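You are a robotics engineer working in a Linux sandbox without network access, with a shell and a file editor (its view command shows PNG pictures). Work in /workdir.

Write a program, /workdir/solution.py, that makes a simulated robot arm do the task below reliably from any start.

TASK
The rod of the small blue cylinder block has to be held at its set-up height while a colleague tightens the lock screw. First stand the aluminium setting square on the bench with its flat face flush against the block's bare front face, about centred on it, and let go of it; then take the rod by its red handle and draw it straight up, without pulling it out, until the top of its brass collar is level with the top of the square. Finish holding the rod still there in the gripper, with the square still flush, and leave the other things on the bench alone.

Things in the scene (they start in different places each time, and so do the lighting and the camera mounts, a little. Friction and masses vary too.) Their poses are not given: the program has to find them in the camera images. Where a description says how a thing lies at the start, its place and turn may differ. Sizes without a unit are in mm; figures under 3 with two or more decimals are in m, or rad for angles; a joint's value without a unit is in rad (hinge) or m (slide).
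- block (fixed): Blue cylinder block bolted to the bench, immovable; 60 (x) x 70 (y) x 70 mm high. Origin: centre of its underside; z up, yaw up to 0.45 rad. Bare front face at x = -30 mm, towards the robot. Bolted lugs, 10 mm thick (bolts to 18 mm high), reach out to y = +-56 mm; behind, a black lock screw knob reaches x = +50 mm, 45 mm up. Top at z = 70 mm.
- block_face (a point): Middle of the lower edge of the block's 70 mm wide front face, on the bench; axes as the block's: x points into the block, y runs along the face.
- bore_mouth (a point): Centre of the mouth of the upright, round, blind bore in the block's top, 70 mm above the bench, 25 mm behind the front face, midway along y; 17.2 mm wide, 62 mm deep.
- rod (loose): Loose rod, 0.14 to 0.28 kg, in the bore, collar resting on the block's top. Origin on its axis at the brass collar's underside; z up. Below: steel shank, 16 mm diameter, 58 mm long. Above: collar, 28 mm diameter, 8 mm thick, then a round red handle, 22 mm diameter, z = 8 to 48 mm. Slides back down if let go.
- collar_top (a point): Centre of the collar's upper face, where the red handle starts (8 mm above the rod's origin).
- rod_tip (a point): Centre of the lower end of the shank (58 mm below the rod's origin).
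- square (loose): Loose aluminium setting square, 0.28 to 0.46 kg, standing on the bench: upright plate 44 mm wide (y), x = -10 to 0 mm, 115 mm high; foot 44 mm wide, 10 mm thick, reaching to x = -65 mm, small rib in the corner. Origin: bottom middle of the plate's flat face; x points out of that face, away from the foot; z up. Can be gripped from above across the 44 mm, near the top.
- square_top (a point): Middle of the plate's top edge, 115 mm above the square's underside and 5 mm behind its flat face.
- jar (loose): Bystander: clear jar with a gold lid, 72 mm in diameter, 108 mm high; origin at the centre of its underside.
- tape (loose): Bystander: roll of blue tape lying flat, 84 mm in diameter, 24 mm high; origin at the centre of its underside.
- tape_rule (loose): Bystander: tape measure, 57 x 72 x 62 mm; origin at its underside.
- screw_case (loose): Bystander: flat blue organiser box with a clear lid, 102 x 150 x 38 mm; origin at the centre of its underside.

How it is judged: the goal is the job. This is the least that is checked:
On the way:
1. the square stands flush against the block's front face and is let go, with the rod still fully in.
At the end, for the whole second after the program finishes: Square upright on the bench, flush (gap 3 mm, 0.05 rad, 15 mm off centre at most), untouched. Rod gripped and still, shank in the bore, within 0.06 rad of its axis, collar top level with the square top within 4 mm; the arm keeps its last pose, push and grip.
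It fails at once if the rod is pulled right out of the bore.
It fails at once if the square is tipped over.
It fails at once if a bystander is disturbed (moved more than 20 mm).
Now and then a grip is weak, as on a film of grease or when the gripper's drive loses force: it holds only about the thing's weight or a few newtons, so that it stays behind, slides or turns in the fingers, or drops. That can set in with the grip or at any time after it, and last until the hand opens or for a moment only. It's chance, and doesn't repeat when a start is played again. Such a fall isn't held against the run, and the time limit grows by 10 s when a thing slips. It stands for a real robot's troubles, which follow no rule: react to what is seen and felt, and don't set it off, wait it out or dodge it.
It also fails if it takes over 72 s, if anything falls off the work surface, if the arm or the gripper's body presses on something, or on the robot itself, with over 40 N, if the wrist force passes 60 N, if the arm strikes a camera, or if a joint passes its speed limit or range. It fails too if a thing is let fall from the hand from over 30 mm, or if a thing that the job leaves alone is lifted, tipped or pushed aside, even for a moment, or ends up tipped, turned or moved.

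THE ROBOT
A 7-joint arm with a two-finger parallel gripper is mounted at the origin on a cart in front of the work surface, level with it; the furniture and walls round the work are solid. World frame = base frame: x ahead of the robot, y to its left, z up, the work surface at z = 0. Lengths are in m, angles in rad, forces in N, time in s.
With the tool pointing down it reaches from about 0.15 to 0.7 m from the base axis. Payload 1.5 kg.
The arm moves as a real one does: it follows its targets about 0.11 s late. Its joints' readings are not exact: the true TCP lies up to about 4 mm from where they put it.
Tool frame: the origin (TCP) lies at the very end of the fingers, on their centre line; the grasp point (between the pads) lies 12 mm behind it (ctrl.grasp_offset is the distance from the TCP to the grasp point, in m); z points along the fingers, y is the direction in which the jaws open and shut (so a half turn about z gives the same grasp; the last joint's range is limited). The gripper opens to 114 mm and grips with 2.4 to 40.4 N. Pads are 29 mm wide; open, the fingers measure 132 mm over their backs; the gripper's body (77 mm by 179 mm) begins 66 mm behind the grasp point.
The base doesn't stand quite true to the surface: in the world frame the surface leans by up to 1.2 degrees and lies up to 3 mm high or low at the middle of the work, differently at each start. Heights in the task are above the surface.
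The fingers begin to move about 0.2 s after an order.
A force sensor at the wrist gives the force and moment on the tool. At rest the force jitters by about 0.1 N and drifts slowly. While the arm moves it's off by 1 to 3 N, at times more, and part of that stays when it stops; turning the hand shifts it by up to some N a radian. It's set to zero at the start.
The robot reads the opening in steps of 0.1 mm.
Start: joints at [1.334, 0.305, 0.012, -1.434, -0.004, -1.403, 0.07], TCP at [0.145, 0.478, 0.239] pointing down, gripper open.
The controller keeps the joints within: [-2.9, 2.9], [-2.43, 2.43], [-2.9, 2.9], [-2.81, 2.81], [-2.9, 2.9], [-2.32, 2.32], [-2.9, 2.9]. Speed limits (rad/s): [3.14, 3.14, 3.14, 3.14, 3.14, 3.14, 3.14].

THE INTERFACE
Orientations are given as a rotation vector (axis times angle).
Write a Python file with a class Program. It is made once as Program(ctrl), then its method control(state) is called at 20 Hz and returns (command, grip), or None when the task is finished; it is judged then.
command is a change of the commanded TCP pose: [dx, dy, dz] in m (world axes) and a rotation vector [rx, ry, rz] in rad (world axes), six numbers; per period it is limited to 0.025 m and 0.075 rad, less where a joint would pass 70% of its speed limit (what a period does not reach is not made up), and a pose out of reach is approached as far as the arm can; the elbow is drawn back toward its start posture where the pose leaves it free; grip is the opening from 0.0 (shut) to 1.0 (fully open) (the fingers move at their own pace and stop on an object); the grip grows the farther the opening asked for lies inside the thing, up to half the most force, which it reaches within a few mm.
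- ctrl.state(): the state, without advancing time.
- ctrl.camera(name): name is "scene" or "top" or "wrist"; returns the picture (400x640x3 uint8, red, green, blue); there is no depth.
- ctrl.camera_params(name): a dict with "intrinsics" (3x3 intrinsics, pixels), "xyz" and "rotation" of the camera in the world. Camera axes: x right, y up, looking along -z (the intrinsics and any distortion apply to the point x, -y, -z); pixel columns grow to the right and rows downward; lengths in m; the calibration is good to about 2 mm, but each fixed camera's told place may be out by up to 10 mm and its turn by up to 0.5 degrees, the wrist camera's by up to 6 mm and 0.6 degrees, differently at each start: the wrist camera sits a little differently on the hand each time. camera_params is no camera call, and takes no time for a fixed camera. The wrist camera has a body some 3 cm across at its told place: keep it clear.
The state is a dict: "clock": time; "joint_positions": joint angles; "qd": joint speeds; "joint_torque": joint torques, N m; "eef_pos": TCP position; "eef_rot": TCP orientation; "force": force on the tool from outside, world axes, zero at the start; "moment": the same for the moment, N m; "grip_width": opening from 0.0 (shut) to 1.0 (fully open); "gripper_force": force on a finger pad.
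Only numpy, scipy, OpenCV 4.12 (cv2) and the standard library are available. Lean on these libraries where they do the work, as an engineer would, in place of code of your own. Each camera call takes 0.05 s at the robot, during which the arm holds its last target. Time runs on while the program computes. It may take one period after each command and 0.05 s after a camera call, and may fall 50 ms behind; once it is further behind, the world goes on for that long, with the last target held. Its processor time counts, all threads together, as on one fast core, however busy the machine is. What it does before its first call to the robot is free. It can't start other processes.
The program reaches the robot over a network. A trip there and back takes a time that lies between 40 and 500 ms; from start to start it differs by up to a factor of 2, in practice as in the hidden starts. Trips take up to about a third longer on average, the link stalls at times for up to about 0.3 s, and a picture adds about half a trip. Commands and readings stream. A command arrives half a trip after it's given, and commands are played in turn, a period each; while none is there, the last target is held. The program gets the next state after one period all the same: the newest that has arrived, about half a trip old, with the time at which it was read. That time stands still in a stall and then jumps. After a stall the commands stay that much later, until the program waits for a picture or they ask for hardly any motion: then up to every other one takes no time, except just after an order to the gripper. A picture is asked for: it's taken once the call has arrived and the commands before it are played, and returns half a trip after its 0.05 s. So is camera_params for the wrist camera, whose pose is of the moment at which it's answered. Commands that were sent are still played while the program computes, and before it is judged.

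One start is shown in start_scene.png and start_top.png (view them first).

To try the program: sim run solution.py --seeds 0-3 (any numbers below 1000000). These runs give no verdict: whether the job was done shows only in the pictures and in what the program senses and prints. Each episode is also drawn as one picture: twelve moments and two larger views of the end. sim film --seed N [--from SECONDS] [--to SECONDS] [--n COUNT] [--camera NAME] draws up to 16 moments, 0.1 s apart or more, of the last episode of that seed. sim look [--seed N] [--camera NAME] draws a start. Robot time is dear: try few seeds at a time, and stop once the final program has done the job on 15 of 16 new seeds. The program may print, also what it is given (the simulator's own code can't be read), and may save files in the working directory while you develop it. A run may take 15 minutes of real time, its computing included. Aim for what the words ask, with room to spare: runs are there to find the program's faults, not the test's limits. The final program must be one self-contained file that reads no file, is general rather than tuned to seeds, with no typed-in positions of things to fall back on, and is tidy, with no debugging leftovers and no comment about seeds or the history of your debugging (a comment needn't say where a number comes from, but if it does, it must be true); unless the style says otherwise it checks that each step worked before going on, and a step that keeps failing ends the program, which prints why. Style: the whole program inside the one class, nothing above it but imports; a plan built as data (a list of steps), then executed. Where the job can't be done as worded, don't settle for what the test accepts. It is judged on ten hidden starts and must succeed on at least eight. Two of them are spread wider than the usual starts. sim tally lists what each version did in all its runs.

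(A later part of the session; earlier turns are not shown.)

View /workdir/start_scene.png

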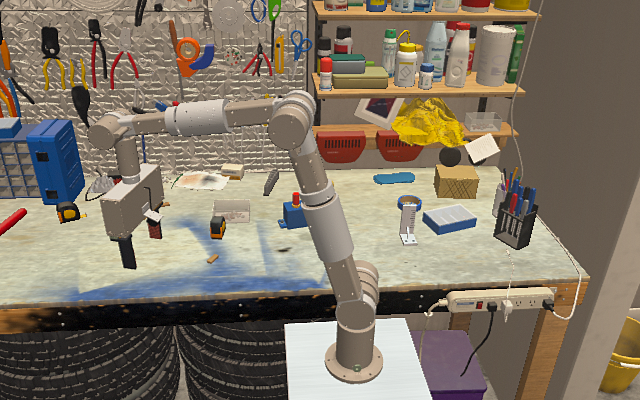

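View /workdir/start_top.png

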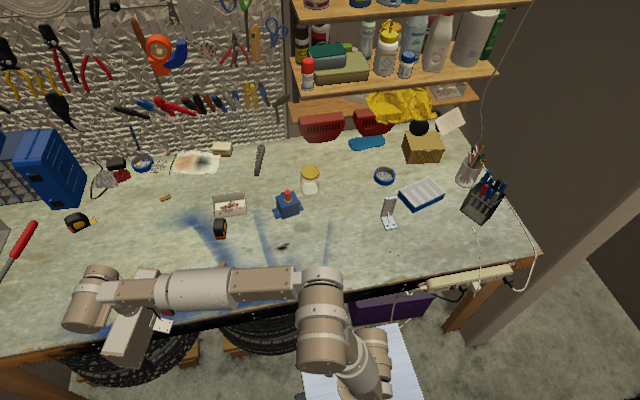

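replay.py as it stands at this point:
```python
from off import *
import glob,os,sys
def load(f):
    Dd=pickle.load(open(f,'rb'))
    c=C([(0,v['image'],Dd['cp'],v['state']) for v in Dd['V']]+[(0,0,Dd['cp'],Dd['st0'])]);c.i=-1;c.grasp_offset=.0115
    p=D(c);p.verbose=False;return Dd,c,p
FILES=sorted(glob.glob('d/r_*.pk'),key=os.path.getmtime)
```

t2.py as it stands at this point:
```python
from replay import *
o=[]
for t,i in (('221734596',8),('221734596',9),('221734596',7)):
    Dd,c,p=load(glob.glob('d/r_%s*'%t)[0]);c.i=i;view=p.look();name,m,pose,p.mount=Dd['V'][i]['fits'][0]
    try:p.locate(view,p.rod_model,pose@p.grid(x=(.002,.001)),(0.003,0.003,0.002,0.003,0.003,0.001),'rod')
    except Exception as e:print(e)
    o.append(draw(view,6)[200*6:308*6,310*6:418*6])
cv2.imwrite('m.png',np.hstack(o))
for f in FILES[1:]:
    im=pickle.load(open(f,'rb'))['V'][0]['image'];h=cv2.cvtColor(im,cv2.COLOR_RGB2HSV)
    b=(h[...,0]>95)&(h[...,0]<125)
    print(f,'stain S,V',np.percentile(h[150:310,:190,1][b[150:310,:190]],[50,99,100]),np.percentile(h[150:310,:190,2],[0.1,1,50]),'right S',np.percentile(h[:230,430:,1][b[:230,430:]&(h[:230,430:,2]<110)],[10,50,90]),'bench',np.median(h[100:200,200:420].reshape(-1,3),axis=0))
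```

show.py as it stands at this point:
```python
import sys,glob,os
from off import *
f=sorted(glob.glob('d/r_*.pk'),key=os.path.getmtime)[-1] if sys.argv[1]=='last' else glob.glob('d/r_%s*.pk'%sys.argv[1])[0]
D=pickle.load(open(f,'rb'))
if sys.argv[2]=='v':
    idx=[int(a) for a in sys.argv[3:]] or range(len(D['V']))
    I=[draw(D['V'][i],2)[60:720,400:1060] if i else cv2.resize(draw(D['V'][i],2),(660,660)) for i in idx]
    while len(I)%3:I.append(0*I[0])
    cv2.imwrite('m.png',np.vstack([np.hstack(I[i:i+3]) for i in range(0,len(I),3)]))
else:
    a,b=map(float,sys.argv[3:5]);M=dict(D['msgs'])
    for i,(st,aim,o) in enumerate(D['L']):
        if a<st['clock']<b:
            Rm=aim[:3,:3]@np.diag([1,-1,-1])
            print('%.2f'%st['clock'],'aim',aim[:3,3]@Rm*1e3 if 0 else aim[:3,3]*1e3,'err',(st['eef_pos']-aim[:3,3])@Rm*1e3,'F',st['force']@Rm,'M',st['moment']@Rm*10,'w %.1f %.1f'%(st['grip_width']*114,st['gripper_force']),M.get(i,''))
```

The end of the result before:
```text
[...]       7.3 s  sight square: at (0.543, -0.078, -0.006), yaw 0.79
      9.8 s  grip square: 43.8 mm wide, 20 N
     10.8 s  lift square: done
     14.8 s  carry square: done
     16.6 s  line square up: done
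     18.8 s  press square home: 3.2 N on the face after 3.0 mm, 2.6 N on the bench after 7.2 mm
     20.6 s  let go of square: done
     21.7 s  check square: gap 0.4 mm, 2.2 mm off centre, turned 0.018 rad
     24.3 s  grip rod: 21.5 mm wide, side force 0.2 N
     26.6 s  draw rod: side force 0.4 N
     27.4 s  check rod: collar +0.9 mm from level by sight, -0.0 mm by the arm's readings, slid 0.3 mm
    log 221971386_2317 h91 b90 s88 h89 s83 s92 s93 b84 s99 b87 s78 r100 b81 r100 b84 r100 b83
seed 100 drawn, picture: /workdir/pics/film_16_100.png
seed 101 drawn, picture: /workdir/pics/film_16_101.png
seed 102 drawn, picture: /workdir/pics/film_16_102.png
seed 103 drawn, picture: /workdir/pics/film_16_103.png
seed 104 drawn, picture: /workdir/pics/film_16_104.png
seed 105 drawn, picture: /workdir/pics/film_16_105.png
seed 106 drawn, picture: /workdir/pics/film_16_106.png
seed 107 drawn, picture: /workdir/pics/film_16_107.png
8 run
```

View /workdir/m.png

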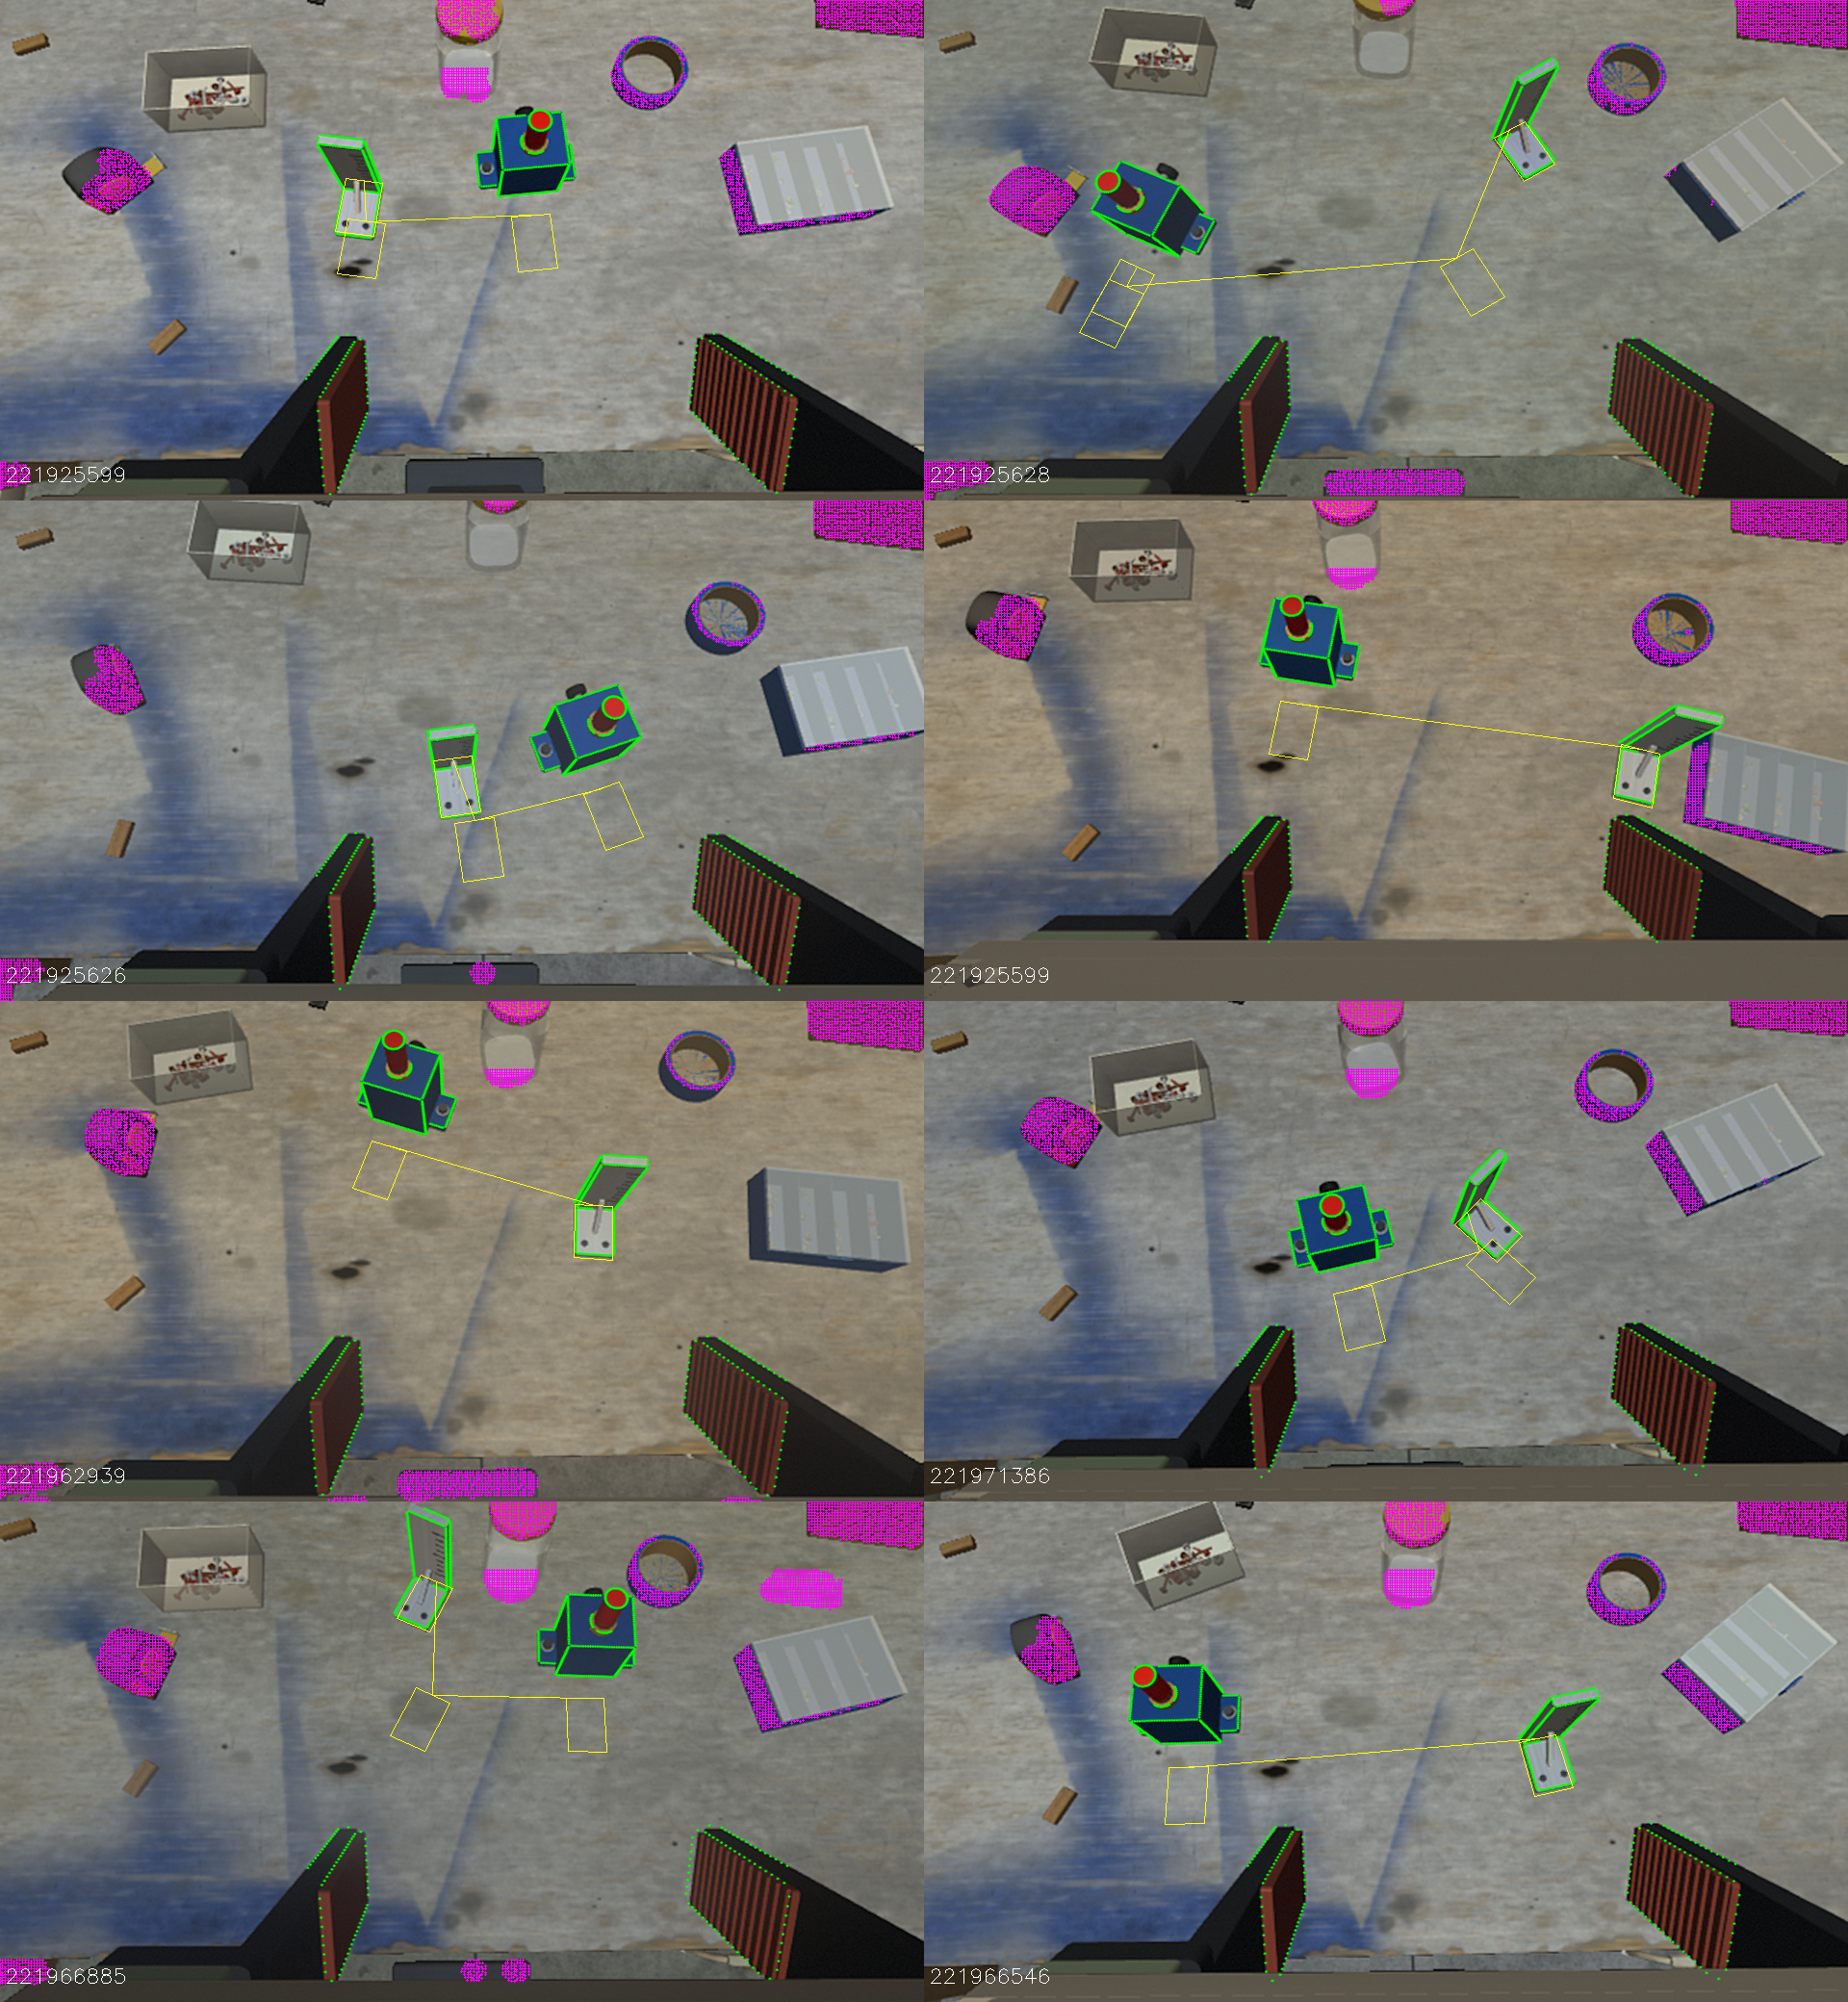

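```bash
cd /workdir; cat > t2.py <<'E'
from replay import *
def g(t,i,x,y,w=160,z=4):
    v=pickle.load(open(glob.glob('d/r_%s*'%t)[0],'rb'))['V'][i]
    for n,m,p,mo in v['fits']: print(t,i,n,round(m,2),p[:3,3]*1e3,R.from_matrix(p[:3,:3]).as_euler('xyz',True),mo[:3,3]*1e3)
    return draw(v,z)[y*z:(y+w)*z,x*z:(x+w)*z]
a,b='221966546','221966885'
cv2.imwrite('m.png',np.vstack([np.hstack([g(a,5,280,170),g(a,6,280,170),g(a,7,290,180)]),np.hstack([g(a,8,290,170),g(b,0,450,200),g(b,1,410,200)]),np.hstack([g(b,0,150,200),g(b,6,290,180),g(b,7,290,180)])]))
E
python3 t2.py; python3 show.py 221966885 l 28 35 | awk 'NR%2'; echo; python3 show.py 221925626 l 17.8 24 | awk 'NR%3==0';  python3 show.py 221966546 l 28 34.5 | awk 'NR%4==0'
```

View /workdir/m.png

```text
221966546 5 block 0.89 [545.35 247.6    2.26] [0.17 0.62 1.19] [  64.49  -29.13 -166.32]
221966546 5 square 0.73 [514.59 248.29   2.6 ] [0.2 0.6 5.1] [  64.49  -29.13 -166.32]
221966546 6 hand 0.9 [512.83 241.68 148.99] [-179.78    0.61    5.21] [  65.65  -23.37 -164.6 ]
221966546 6 square 0.88 [515.32 248.08  -1.67] [0.06 0.41 1.59] [  64.6   -29.3  -163.28]
221966546 7 square 0.88 [528.13 246.89  14.66] [ 0.05 -5.26  1.59] [  64.6   -29.3  -163.28]
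221966546 8 hand 0.9 [525.4  241.45 148.8 ] [-179.89    0.4     1.64] [  65.65  -23.37 -164.6 ]
221966546 8 square 0.77 [514.42 248.88  -2.16] [0.04 0.47 1.76] [  64.58  -29.31 -163.28]
221966885 0 hand 0.68 [341.54  -1.85 361.78] [179.68 -26.01   0.25] [  65.61  -23.17 -164.54]
221966885 0 block 0.92 [ 620.91 -128.97   -1.67] [ 0.74 -0.67 -1.64] [  66.1   -24.28 -165.1 ]
221966885 0 square 0.99 [714.46  50.39  -0.02] [  0.6    0.06 -25.84] [  66.1   -24.28 -165.1 ]
221966885 1 hand 0.77 [708.86  50.56 144.68] [-179.35    0.04  -25.76] [  65.61  -23.17 -164.54]
221966885 1 square 0.74 [714.49  46.73  -1.15] [  0.94  -0.29 -25.56] [  65.92  -24.49 -165.19]
221966885 0 hand 0.68 [341.54  -1.85 361.78] [179.68 -26.01   0.25] [  65.61  -23.17 -164.54]
221966885 0 block 0.92 [ 620.91 -128.97   -1.67] [ 0.74 -0.67 -1.64] [  66.1   -24.28 -165.1 ]
221966885 0 square 0.99 [714.46  50.39  -0.02] [  0.6    0.06 -25.84] [  66.1   -24.28 -165.1 ]
221966885 6 rod 1.0 [ 614.33 -132.98   67.28] [ 1.12 -0.68 -1.52] [  65.92  -24.49 -165.19]
221966885 6 block 0.83 [ 620.67 -132.14   -1.71] [ 1.15 -0.71 -1.73] [  65.92  -24.49 -165.19]
28.12 aim [ 616.69 -133.19   84.12] err [-0.    0.   -0.18] F [ 0.61 -0.34  1.01] M [-0.65  0.01  0.02] w 21.6 11.9 
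28.25 aim [ 616.68 -133.2    84.91] err [-0.   -0.   -0.97] F [ 0.55 -0.3   1.11] M [-0.44  0.12  0.17] w 21.6 11.9 
28.35 aim [ 616.67 -133.23   86.2 ] err [-0.   -0.   -2.26] F [ 0.55 -0.26  1.05] M [-0.59  0.07  0.13] w 21.6 11.9 
28.43 aim [ 616.65 -133.26   87.96] err [-0.   -0.   -4.02] F [ 0.54 -0.38  1.15] M [-0.53  0.06  0.14] w 21.6 11.9 
28.53 aim [ 616.62 -133.3    90.13] err [-0.02  0.   -6.19] F [ 1.   -0.51  0.83] M [-0.67 -0.8   0.12] w 21.6 11.9 
28.65 aim [ 616.59 -133.35   92.65] err [-0.66 -0.11 -8.69] F [ 1.54 -0.75  0.63] M [-1.26 -1.71  0.14] w 21.6 11.9 
28.72 aim [ 616.56 -133.4    95.45] err [ -1.32  -0.09 -11.44] F [ 1.72 -0.76  0.37] M [-1.91 -1.93  0.2 ] w 21.6 11.9 
28.82 aim [ 616.52 -133.46   98.45] err [ -2.42  -0.08 -13.83] F [ 1.15 -1.24 -0.82] M [-1.83 -0.67  0.11] w 21.6 11.9 
28.93 aim [ 616.48 -133.52  101.56] err [ -2.51  -0.02 -15.39] F [ 0.95 -0.77 -1.15] M [-1.38 -0.19  0.24] w 21.6 11.9 
29.03 aim [ 616.44 -133.58  104.7 ] err [ -1.77   0.09 -14.65] F [ 0.72 -1.   -0.86] M [-1.24  0.03  0.16] w 21.6 11.9 
29.15 aim [ 616.41 -133.64  107.76] err [ -0.98   0.13 -13.03] F [ 0.86 -1.42 -0.85] M [-0.98  0.08  0.19] w 21.6 11.9 
29.25 aim [ 616.37 -133.7   110.67] err [ -0.45   0.18 -11.93] F [ 1.07 -0.7  -1.29] M [-1.08 -0.03  0.13] w 21.5 11.9 
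29.35 aim [ 616.34 -133.75  113.34] err [ -0.18   0.23 -10.94] F [ 0.55 -0.92 -0.77] M [-1.16 -0.06  0.14] w 21.5 11.9 
29.44 aim [ 616.31 -133.79  115.7 ] err [ -0.05   0.27 -10.2 ] F [ 0.18 -0.74 -0.79] M [-0.94 -0.02  0.11] w 21.4 11.9 
29.55 aim [ 616.28 -133.83  117.67] err [ 0.02  0.3  -8.79] F [ 0.8  -1.13 -1.21] M [-0.8  -0.22  0.16] w 21.1 11.9 
29.63 aim [ 616.27 -133.86  119.2 ] err [ 0.05  0.32 -7.93] F [ 0.73 -0.62 -0.71] M [-0.81 -0.1   0.21] w 20.6 11.9 
29.75 aim [ 616.32 -133.78  117.4 ] err [ 0.61  0.01 -1.62] F [ 0.78 -0.54  0.22] M [-0.57 -0.05  0.05] w 4.4 0.0 
29.86 aim [ 616.37 -133.7   115.6 ] err [0.07 0.37 1.31] F [ 1.04 -0.46 -0.21] M [-0.22  0.05  0.24] w 0.5 0.0 
29.94 aim [ 616.42 -133.62  113.8 ] err [0.04 0.16 4.38] F [ 0.54 -0.49  0.27] M [-0.23 -0.09  0.14] w 0.4 0.0 
30.04 aim [ 616.42 -133.62  113.8 ] err [ 0.2  -0.02  4.9 ] F [ 0.97 -0.65  0.2 ] M [-0.49 -0.11  0.21] w 0.4 0.0 
30.15 aim [ 616.66 -133.61  113.8 ] err [ 0.36 -0.1   4.89] F [ 0.9  -0.12 -0.09] M [-0.23  0.01  0.14] w 0.4 0.0 
30.90 aim [ 616.59 -133.64  113.8 ] err [-0.   -0.    0.49] F [ 0.63 -0.56  1.01] M [-0.32  0.11  0.12] w 0.4 0.3 
31.35 aim [ 616.59 -133.64  113.8 ] err [-0.01 -0.01  0.44] F [ 0.73 -0.08  2.76] M [0.12 0.06 0.14] w 0.4 1.3 
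31.46 aim [ 616.59 -133.64  113.8 ] err [-0.01 -0.02  0.43] F [0.67 0.04 3.79] M [0.17 0.07 0.24] w 0.4 1.8 
31.53 aim [ 616.59 -133.64  113.8 ] err [-0.01 -0.02  0.42] F [ 0.68 -0.06  4.1 ] M [0.27 0.04 0.07] w 0.4 1.9 
31.53 aim [ 616.59 -133.64  113.8 ] err [-0.01 -0.02  0.42] F [ 0.68 -0.06  4.1 ] M [0.27 0.04 0.07] w 0.4 1.9 
31.75 aim [ 616.59 -133.64  113.8 ] err [-0.01  0.22  0.42] F [0.65 0.84 5.6 ] M [ 1.79 -0.12  0.2 ] w 1.2 2.5 
31.84 aim [ 616.59 -133.64  113.8 ] err [-0.11  1.12  0.43] F [0.97 1.76 6.68] M [ 3.62 -0.32  0.16] w 9.0 3.6 
31.93 aim [ 616.59 -133.64  113.8 ] err [-0.05  4.92  0.5 ] F [1.14 5.29 9.73] M [10.23 -1.05 -0.16] w 19.1 4.5 
32.06 aim [ 616.59 -133.64  113.8 ] err [ 0.15 11.62  0.67] F [-0.87 10.49 13.9 ] M [19.21  3.13 -0.66] w 33.0 6.7 
32.15 aim [ 616.58 -133.65  114.39] err [ 0.25 15.11  0.19] F [-1.41 12.02 15.55] M [21.26  5.3  -0.99] w 40.3 7.5 
32.24 aim [ 616.52 -133.74  118.81] err [ 0.25 15.75 -4.23] F [-1.93 11.73 15.6 ] M [21.11  5.7  -1.13] w 41.7 7.6 
32.35 aim [ 616.43 -133.88  126.26] err [  0.25  15.85 -11.68] F [-2.01 11.45 15.56] M [20.93  5.73 -1.1 ] w 41.8 7.5 
32.43 aim [ 616.33 -134.04  134.35] err [  0.24  15.87 -19.77] F [-1.89 11.37 15.12] M [20.72  5.52 -1.02] w 41.8 7.3 
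32.55 aim [ 616.58 -132.86  133.87] err [  1.02   5.88 -19.93] F [ 1.23 -2.37 -1.8 ] M [-2.16 -0.93  0.14] w 41.9 0.0 
32.65 aim [ 617.14 -130.36  125.95] err [-5.76 -6.46 -8.6 ] F [-1.01 -1.2  -0.21] M [-0.88  0.88  0.09] w 41.9 0.0 
32.73 aim [ 617.71 -127.87  118.03] err [-4.56 -9.21  4.23] F [ 0.36 -1.63  0.71] M [-1.19 -0.03  0.12] w 41.9 0.0 
32.85 aim [ 618.   -126.62  114.08] err [-0.47 -5.1  17.69] F [0.4  1.55 1.8 ] M [ 1.2  -0.31  0.11] w 41.9 0.0 
32.94 aim [ 618.   -126.62  114.08] err [ 0.26 -6.02 16.61] F [ 0.36 -0.92  0.75] M [-0.44  0.08  0.19] w 41.9 0.0 

18.07 aim [ 474.81 -128.46   78.96] err [-1.31  0.01  1.46] F [-0.01 -0.09 -2.81] M [-0.1  -0.18 -0.1 ] w 43.8 20.2 
18.15 aim [ 475.12 -128.41   78.5 ] err [-1.7  -0.02  1.92] F [-0.23 -0.11 -2.86] M [-0.14 -0.18 -0.1 ] w 43.8 20.2 
18.15 aim [ 475.15 -128.41   78.45] err [-1.72 -0.01  1.97] F [-0.23 -0.11 -2.86] M [-0.14 -0.18 -0.1 ] w 43.8 20.2 
18.52 aim [ 475.76 -128.04   77.81] err [-1.68 -0.06  1.81] F [-0.14 -0.42 -2.7 ] M [-0.2  -0.16 -0.11] w 43.8 20.2 
18.67 aim [ 476.42 -128.05   77.4 ] err [-1.49  0.09  1.65] F [-0.16 -0.06 -2.73] M [-0.22 -0.35 -0.19] w 43.8 20.2 
18.83 aim [ 476.78 -127.85   76.88] err [-1.63 -0.05  1.77] F [-0.18 -0.22 -2.79] M [-0.21 -0.29 -0.14] w 43.8 20.2 
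18.98 aim [ 477.04 -127.83   76.62] err [-1.54 -0.02  1.75] F [-0.09 -0.13 -2.78] M [-0.31 -0.24 -0.17] w 43.8 20.2 
19.13 aim [ 477.36 -127.51   75.99] err [-1.61 -0.02  1.75] F [-0.17 -0.28 -2.72] M [-0.12 -0.08 -0.07] w 43.8 20.2 
19.27 aim [ 477.93 -127.47   75.56] err [-1.54 -0.03  1.74] F [-0.12 -0.08 -2.65] M [-0.23 -0.39 -0.09] w 43.8 20.2 
19.43 aim [ 478.35 -127.24   75.14] err [-1.68 -0.09  1.72] F [-0.32 -0.2  -2.68] M [-0.24 -0.09 -0.09] w 43.8 20.2 
19.56 aim [ 478.37 -127.38   74.9 ] err [-1.58  0.05  1.69] F [-0.57 -0.22 -2.53] M [-0.27  0.17 -0.19] w 43.8 20.2 
19.73 aim [ 478.36 -126.98   74.35] err [-1.55  0.11  1.58] F [-0.16  0.02 -2.43] M [-0.11  0.05 -0.11] w 43.8 20.2 
19.86 aim [ 478.68 -126.82   74.33] err [-1.68  0.06  1.45] F [-0.15 -0.33 -1.63] M [-0.4   0.43 -0.11] w 43.8 20.2 
20.02 aim [ 478.85 -126.66   74.83] err [-1.52 -0.07  0.71] F [-0.99  0.43  0.14] M [ 1.04  2.71 -0.14] w 43.8 20.2 
20.18 aim [ 478.38 -126.76   75.75] err [-1.03 -0.51 -0.23] F [-1.85  0.81  1.19] M [1.92 4.94 0.17] w 43.8 20.2 
20.32 aim [ 477.78 -127.34   76.69] err [-0.33 -1.04 -1.2 ] F [-2.56  1.22  3.79] M [3.8  6.6  0.24] w 43.8 20.2 
20.48 aim [ 477.79 -128.3    77.37] err [-0.05 -0.93 -1.9 ] F [-3.1   0.75  5.25] M [3.85 7.34 0.36] w 43.8 20.2 
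20.62 aim [ 477.57 -128.81   77.45] err [ 0.34 -0.5  -1.99] F [-3.35  0.54  5.51] M [3.44 7.95 0.37] w 43.8 20.2 
20.77 aim [ 477.57 -128.89   77.47] err [ 0.36 -0.42 -2.  ] F [-2.84  0.41  5.45] M [3.   7.   0.32] w 43.8 20.2 
20.93 aim [ 478.04 -128.81   77.47] err [-0.15 -0.43 -2.  ] F [-1.74  0.45  5.09] M [2.78 4.8  0.31] w 43.8 20.2 
21.05 aim [ 478.55 -128.63   77.47] err [-0.7  -0.47 -1.99] F [-1.33  0.64  4.25] M [2.26 3.75 0.14] w 43.8 20.2 
21.23 aim [ 479.03 -128.61   77.19] err [-1.17 -0.32 -1.66] F [-0.46 -0.11 -0.04] M [ 0.31  2.47 -0.17] w 43.8 20.2 
21.37 aim [ 479.3  -128.74   75.22] err [-1.5   0.11  0.48] F [-0.67 -0.61 -2.13] M [-0.72  1.95  0.1 ] w 43.8 20.2 
21.52 aim [ 479.01 -128.57   74.16] err [-1.39  0.49  1.7 ] F [-0.72 -0.29 -3.12] M [-0.31  1.77 -0.01] w 43.8 20.2 
21.68 aim [ 478.77 -128.11   74.17] err [-1.16  0.24  2.08] F [-1.13 -0.32 -3.18] M [-0.17  2.49 -0.07] w 43.8 20.2 
21.81 aim [ 478.7  -128.07   74.27] err [-0.96  0.03  2.02] F [-1.6  -0.07 -3.03] M [0.52 3.84 0.04] w 43.8 20.2 
21.98 aim [ 478.26 -128.79   74.23] err [-0.21 -0.45  1.99] F [-3.42  0.4  -2.93] M [1.03 7.64 0.33] w 43.8 20.2 
22.12 aim [ 477.33 -129.49   74.18] err [ 0.91 -0.54  1.98] F [-5.19  0.56 -2.94] M [ 1.6  10.59  0.49] w 43.8 20.2 
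22.27 aim [ 476.99 -130.54   74.19] err [ 1.56 -0.66  1.82] F [-4.81  0.52 -2.25] M [ 1.35 10.11  0.07] w 43.8 20.2 
22.41 aim [ 477.37 -131.07   74.15] err [ 1.38 -0.29  1.47] F [-4.2  -0.09 -1.66] M [0.34 9.44 0.5 ] w 43.8 20.2 
22.57 aim [ 477.9  -131.19   75.94] err [ 0.9  -0.13 -0.4 ] F [-3.35  0.03  3.12] M [1.28 8.55 0.55] w 43.8 20.2 
22.70 aim [ 478.26 -131.15   77.33] err [ 0.54 -0.13 -1.81] F [-3.31  0.18  4.09] M [1.6  8.26 0.4 ] w 43.8 20.2 
22.88 aim [ 478.36 -131.09   77.48] err [ 0.41 -0.21 -1.98] F [-3.05  0.08  4.76] M [1.6  7.51 0.22] w 43.8 20.2 
23.03 aim [ 478.62 -130.6    75.52] err [0. 0. 0.] F [-0.54 -0.49  1.56] M [-1.66  2.71  0.12] w 43.8 20.2 
23.15 aim [ 478.62 -130.6    75.52] err [-0.05  1.63  0.07] F [-0.58 -0.63 -0.43] M [-2.12  2.42  0.14] w 43.8 20.2 
23.33 aim [ 478.62 -130.6    75.52] err [-0.21  2.25  0.22] F [-0.8   0.02 -2.06] M [ 0.43  2.34 -0.08] w 43.8 20.2 
23.48 aim [ 478.62 -130.6    75.52] err [-0.17  1.18  0.22] F [-1.52 -0.15 -3.05] M [0.34 3.58 0.09] w 43.8 20.2 
23.63 aim [ 478.62 -130.6    75.52] err [ 2.93 -0.12  0.93] F [ 0.08 -0.33  0.08] M [-0.25  0.1  -0.12] w 55.1 0.0 
23.77 aim [ 478.61 -130.6    76.12] err [2.2  1.11 0.22] F [ 0.08  0.45 -0.75] M [-0.09 -0.06 -0.07] w 69.8 0.0 
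23.93 aim [ 478.56 -130.62   84.75] err [ 2.3   0.03 -8.58] F [-0.29  0.02  0.04] M [-0.07  0.15 -0.16] w 73.9 0.0 
28.53 aim [510.98 247.86  90.4 ] err [0.   0.25 4.02] F [ 0.58 -0.82 -3.9 ] M [ 0.03 -0.18 -0.18] w 43.8 20.2 
28.75 aim [510.94 247.87  84.73] err [0.06 0.27 9.67] F [ 0.21 -0.89 -3.97] M [ 0.04  0.14 -0.34] w 43.8 20.2 
28.95 aim [510.92 247.87  82.08] err [0.28 0.92 9.89] F [-1.22 -1.37 -2.93] M [ 0.18  3.99 -0.63] w 43.8 20.2 
29.16 aim [510.92 247.87  82.08] err [0.15 0.57 2.74] F [-1.02 -1.27 -3.65] M [-0.01  2.77 -0.56] w 43.8 20.2 
29.51 aim [510.92 247.87  82.08] err [0.1  0.46 0.4 ] F [-0.7  -0.92 -3.  ] M [ 0.16  2.64 -0.51] w 43.8 20.2 
29.73 aim [510.92 247.87  82.08] err [2.34 0.41 0.9 ] F [ 0.46 -1.17  0.05] M [ 0.09  0.13 -0.22] w 46.9 0.0 
29.91 aim [510.92 247.87  82.08] err [ 2.69 -0.86  0.8 ] F [ 0.64 -0.55 -0.48] M [-0.04  0.05 -0.27] w 66.1 0.0 
30.12 aim [510.98 247.86  90.62] err [ 2.94  0.46 -7.75] F [ 0.75 -0.94 -0.52] M [-0.07  0.16 -0.11] w 73.9 0.0 
30.32 aim [511.13 247.85 111.78] err [  1.83   0.41 -28.92] F [ 0.99 -0.3  -0.69] M [ 0.35 -0.2  -0.27] w 74.1 0.0 
30.52 aim [511.29 247.83 134.51] err [ -1.66  -1.33 -40.5 ] F [ 0.09 -0.95 -0.61] M [-0.02  0.18 -0.22] w 74.1 0.0 
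30.73 aim [511.38 247.82 146.95] err [  0.12   0.21 -26.92] F [ 1.66 -1.67 -1.58] M [ 0.06  0.15 -0.18] w 74.1 0.0 
30.91 aim [511.38 247.82 147.5 ] err [ 0.31  0.35 -7.96] F [ 0.85  0.07 -1.23] M [ 0.04  0.23 -0.31] w 74.1 0.0 
31.29 aim [517.8  247.39 147.46] err [-6.57  0.68 -0.12] F [ 0.62 -0.84 -0.65] M [ 0.03  0.25 -0.27] w 74.1 0.0 
31.49 aim [524.21 246.96 147.41] err [-11.28   1.13   2.28] F [ 0.43 -0.83 -0.53] M [ 0.09  0.25 -0.22] w 74.1 0.0 
31.70 aim [523.69 247.02 147.24] err [-0.78  0.73  2.62] F [ 0.84 -0.47 -0.68] M [ 0.26 -0.33 -0.19] w 74.1 0.0 
32.54 aim [514.81 248.14 144.28] err [ 9.36 -1.32  3.28] F [ 0.46 -0.94 -0.43] M [-0.06  0.1  -0.2 ] w 74.1 0.0 
32.74 aim [510.61 248.67 142.87] err [11.59 -1.59  2.01] F [ 0.94 -0.42 -1.37] M [ 0.05  0.17 -0.18] w 74.1 0.0 
34.03 aim [510.61 248.65 140.54] err [0.07 0.13 2.44] F [ 0.68 -0.64 -0.65] M [-0.01  0.14 -0.09] w 74.1 0.0 
34.24 aim [510.62 248.52 123.95] err [-0.11  0.2  18.85] F [ 0.98 -0.83 -0.52] M [-0.04  0.07 -0.14] w 74.1 0.0 
34.44 aim [510.63 248.33 100.5 ] err [ 0.28  0.17 37.82] F [ 1.03 -0.81  0.46] M [-0.08  0.08 -0.21] w 74.1 0.0
```

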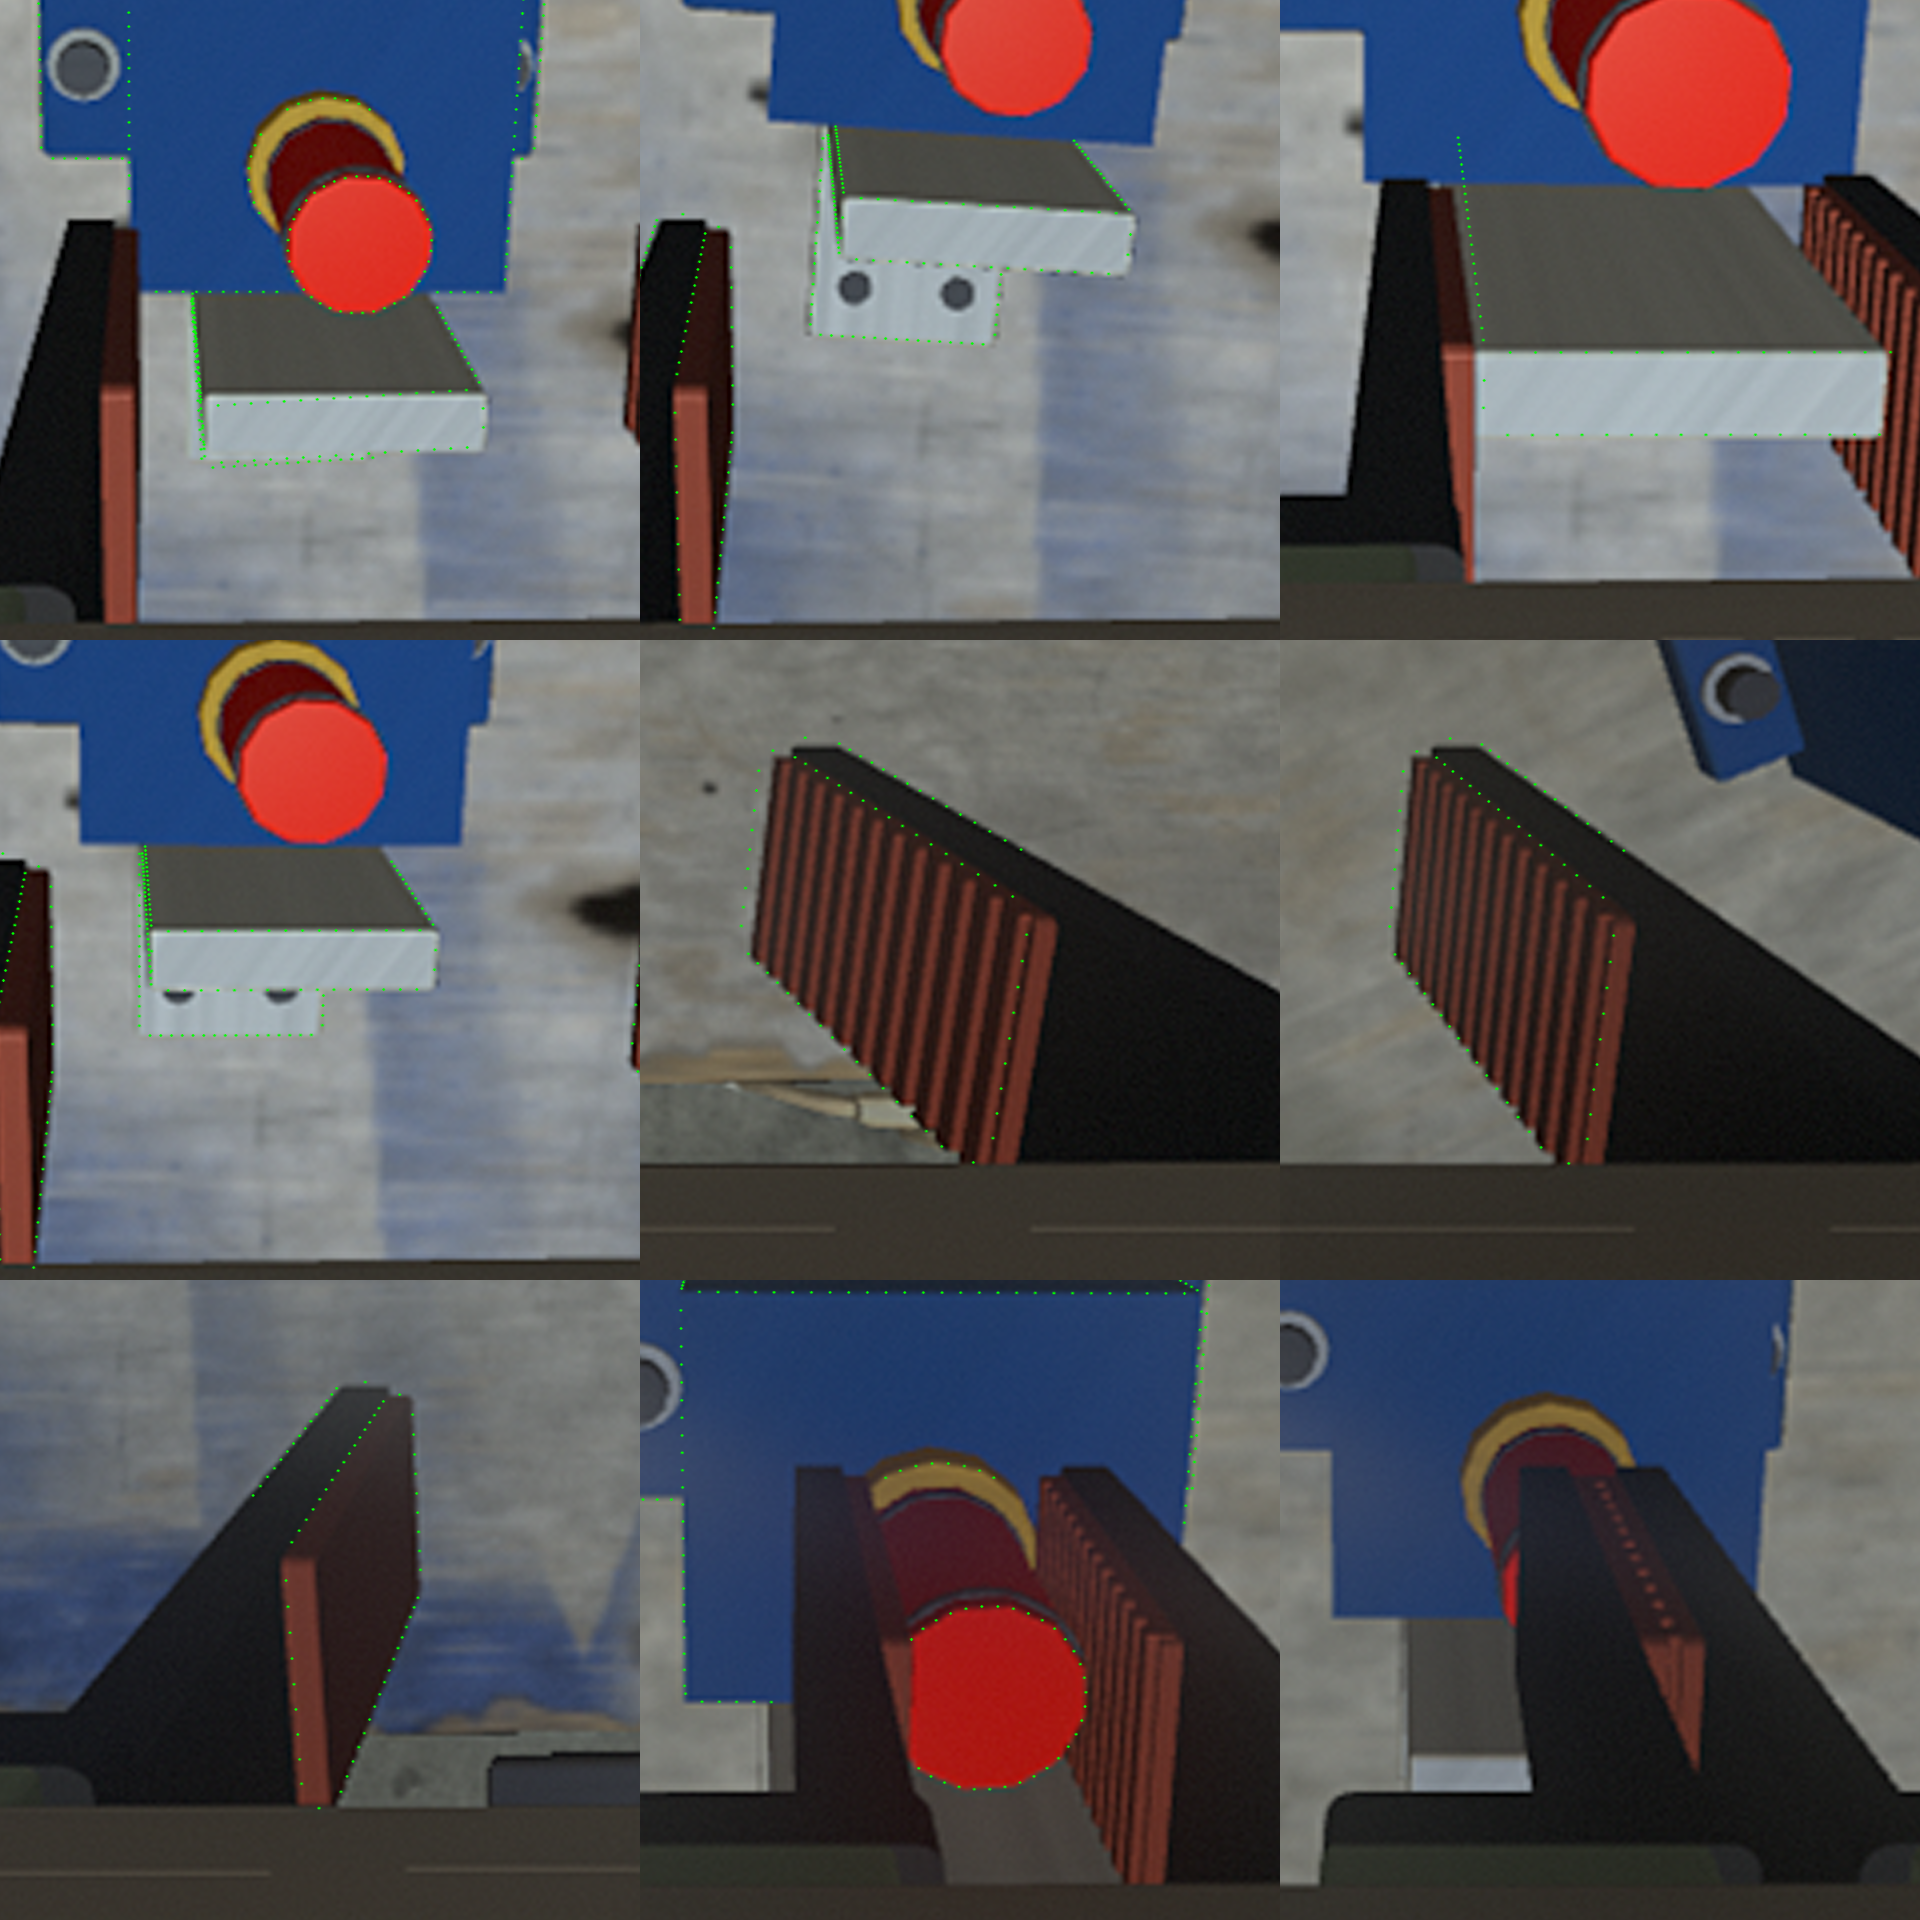

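```bash
cd /workdir; cat > t2.py <<'E'
from replay import *
# foot holes, in the square's frame
for f in FILES:
    Dd,c,p=load(f);c.i=1;view=p.look();name,m,pose,p.mount=Dd['V'][1]['fits'][-1]
    for i in (0,):
        c.i=i;view=p.look();name,m,pose,p.mount=Dd['V'][i]['fits'][-1]
        X,Y=np.meshgrid(np.arange(-62,-40,.25),np.arange(-19,19,.25));P=np.c_[X.ravel(),Y.ravel(),X.ravel()*0+10]/1e3
        u=p.project(np.linalg.inv(view['tcp']@p.mount)@pose,P).reshape(*X.shape,2).astype('f')
        g=cv2.remap(view['image'][...,1],u,None,cv2.INTER_CUBIC).astype(float);mk=g<(np.median(g)+g.min())/2
        print([np.array([X[mk&k].mean(),Y[mk&k].mean(),np.sqrt((mk&k).sum()/16/np.pi)]) for k in (Y<0,Y>0)])
E
python3 t2.py
```

```text
[array([-52.07, -12.35,   3.62]), array([-52.15,  11.85,   3.58])]
[array([-52.04, -12.43,   3.64]), array([-52.16,  11.82,   3.68])]
[array([-51.35, -11.25,   3.61]), array([-50.71,  12.9 ,   3.66])]
[array([-52.05, -12.55,   3.56]), array([-52.06,  11.58,   3.62])]
[array([-52.15, -12.32,   3.52]), array([-52.  ,  11.76,   3.43])]
[array([-52.47, -11.71,   3.56]), array([-52.06,  12.52,   3.62])]
[array([-51.57, -11.81,   3.5 ]), array([-51.63,  12.16,   3.62])]
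[array([-52.12, -12.63,   3.57]), array([-51.99,  11.46,   3.53])]
[array([-51.72, -11.8 ,   3.62]), array([-51.84,  12.02,   3.58])]
[array([-51.9 , -12.61,   3.6 ]), array([-51.77,  11.46,   3.56])]
[array([-52.03, -11.88,   3.62]), array([-52.12,  12.01,   3.57])]
[array([-52.49, -12.62,   3.73]), array([-52.28,  11.58,   3.61])]
[array([-51.42, -11.65,   3.69]), array([-51.35,  12.64,   3.64])]
[array([-52.1 , -12.53,   3.47]), array([-52.07,  11.72,   3.53])]
```

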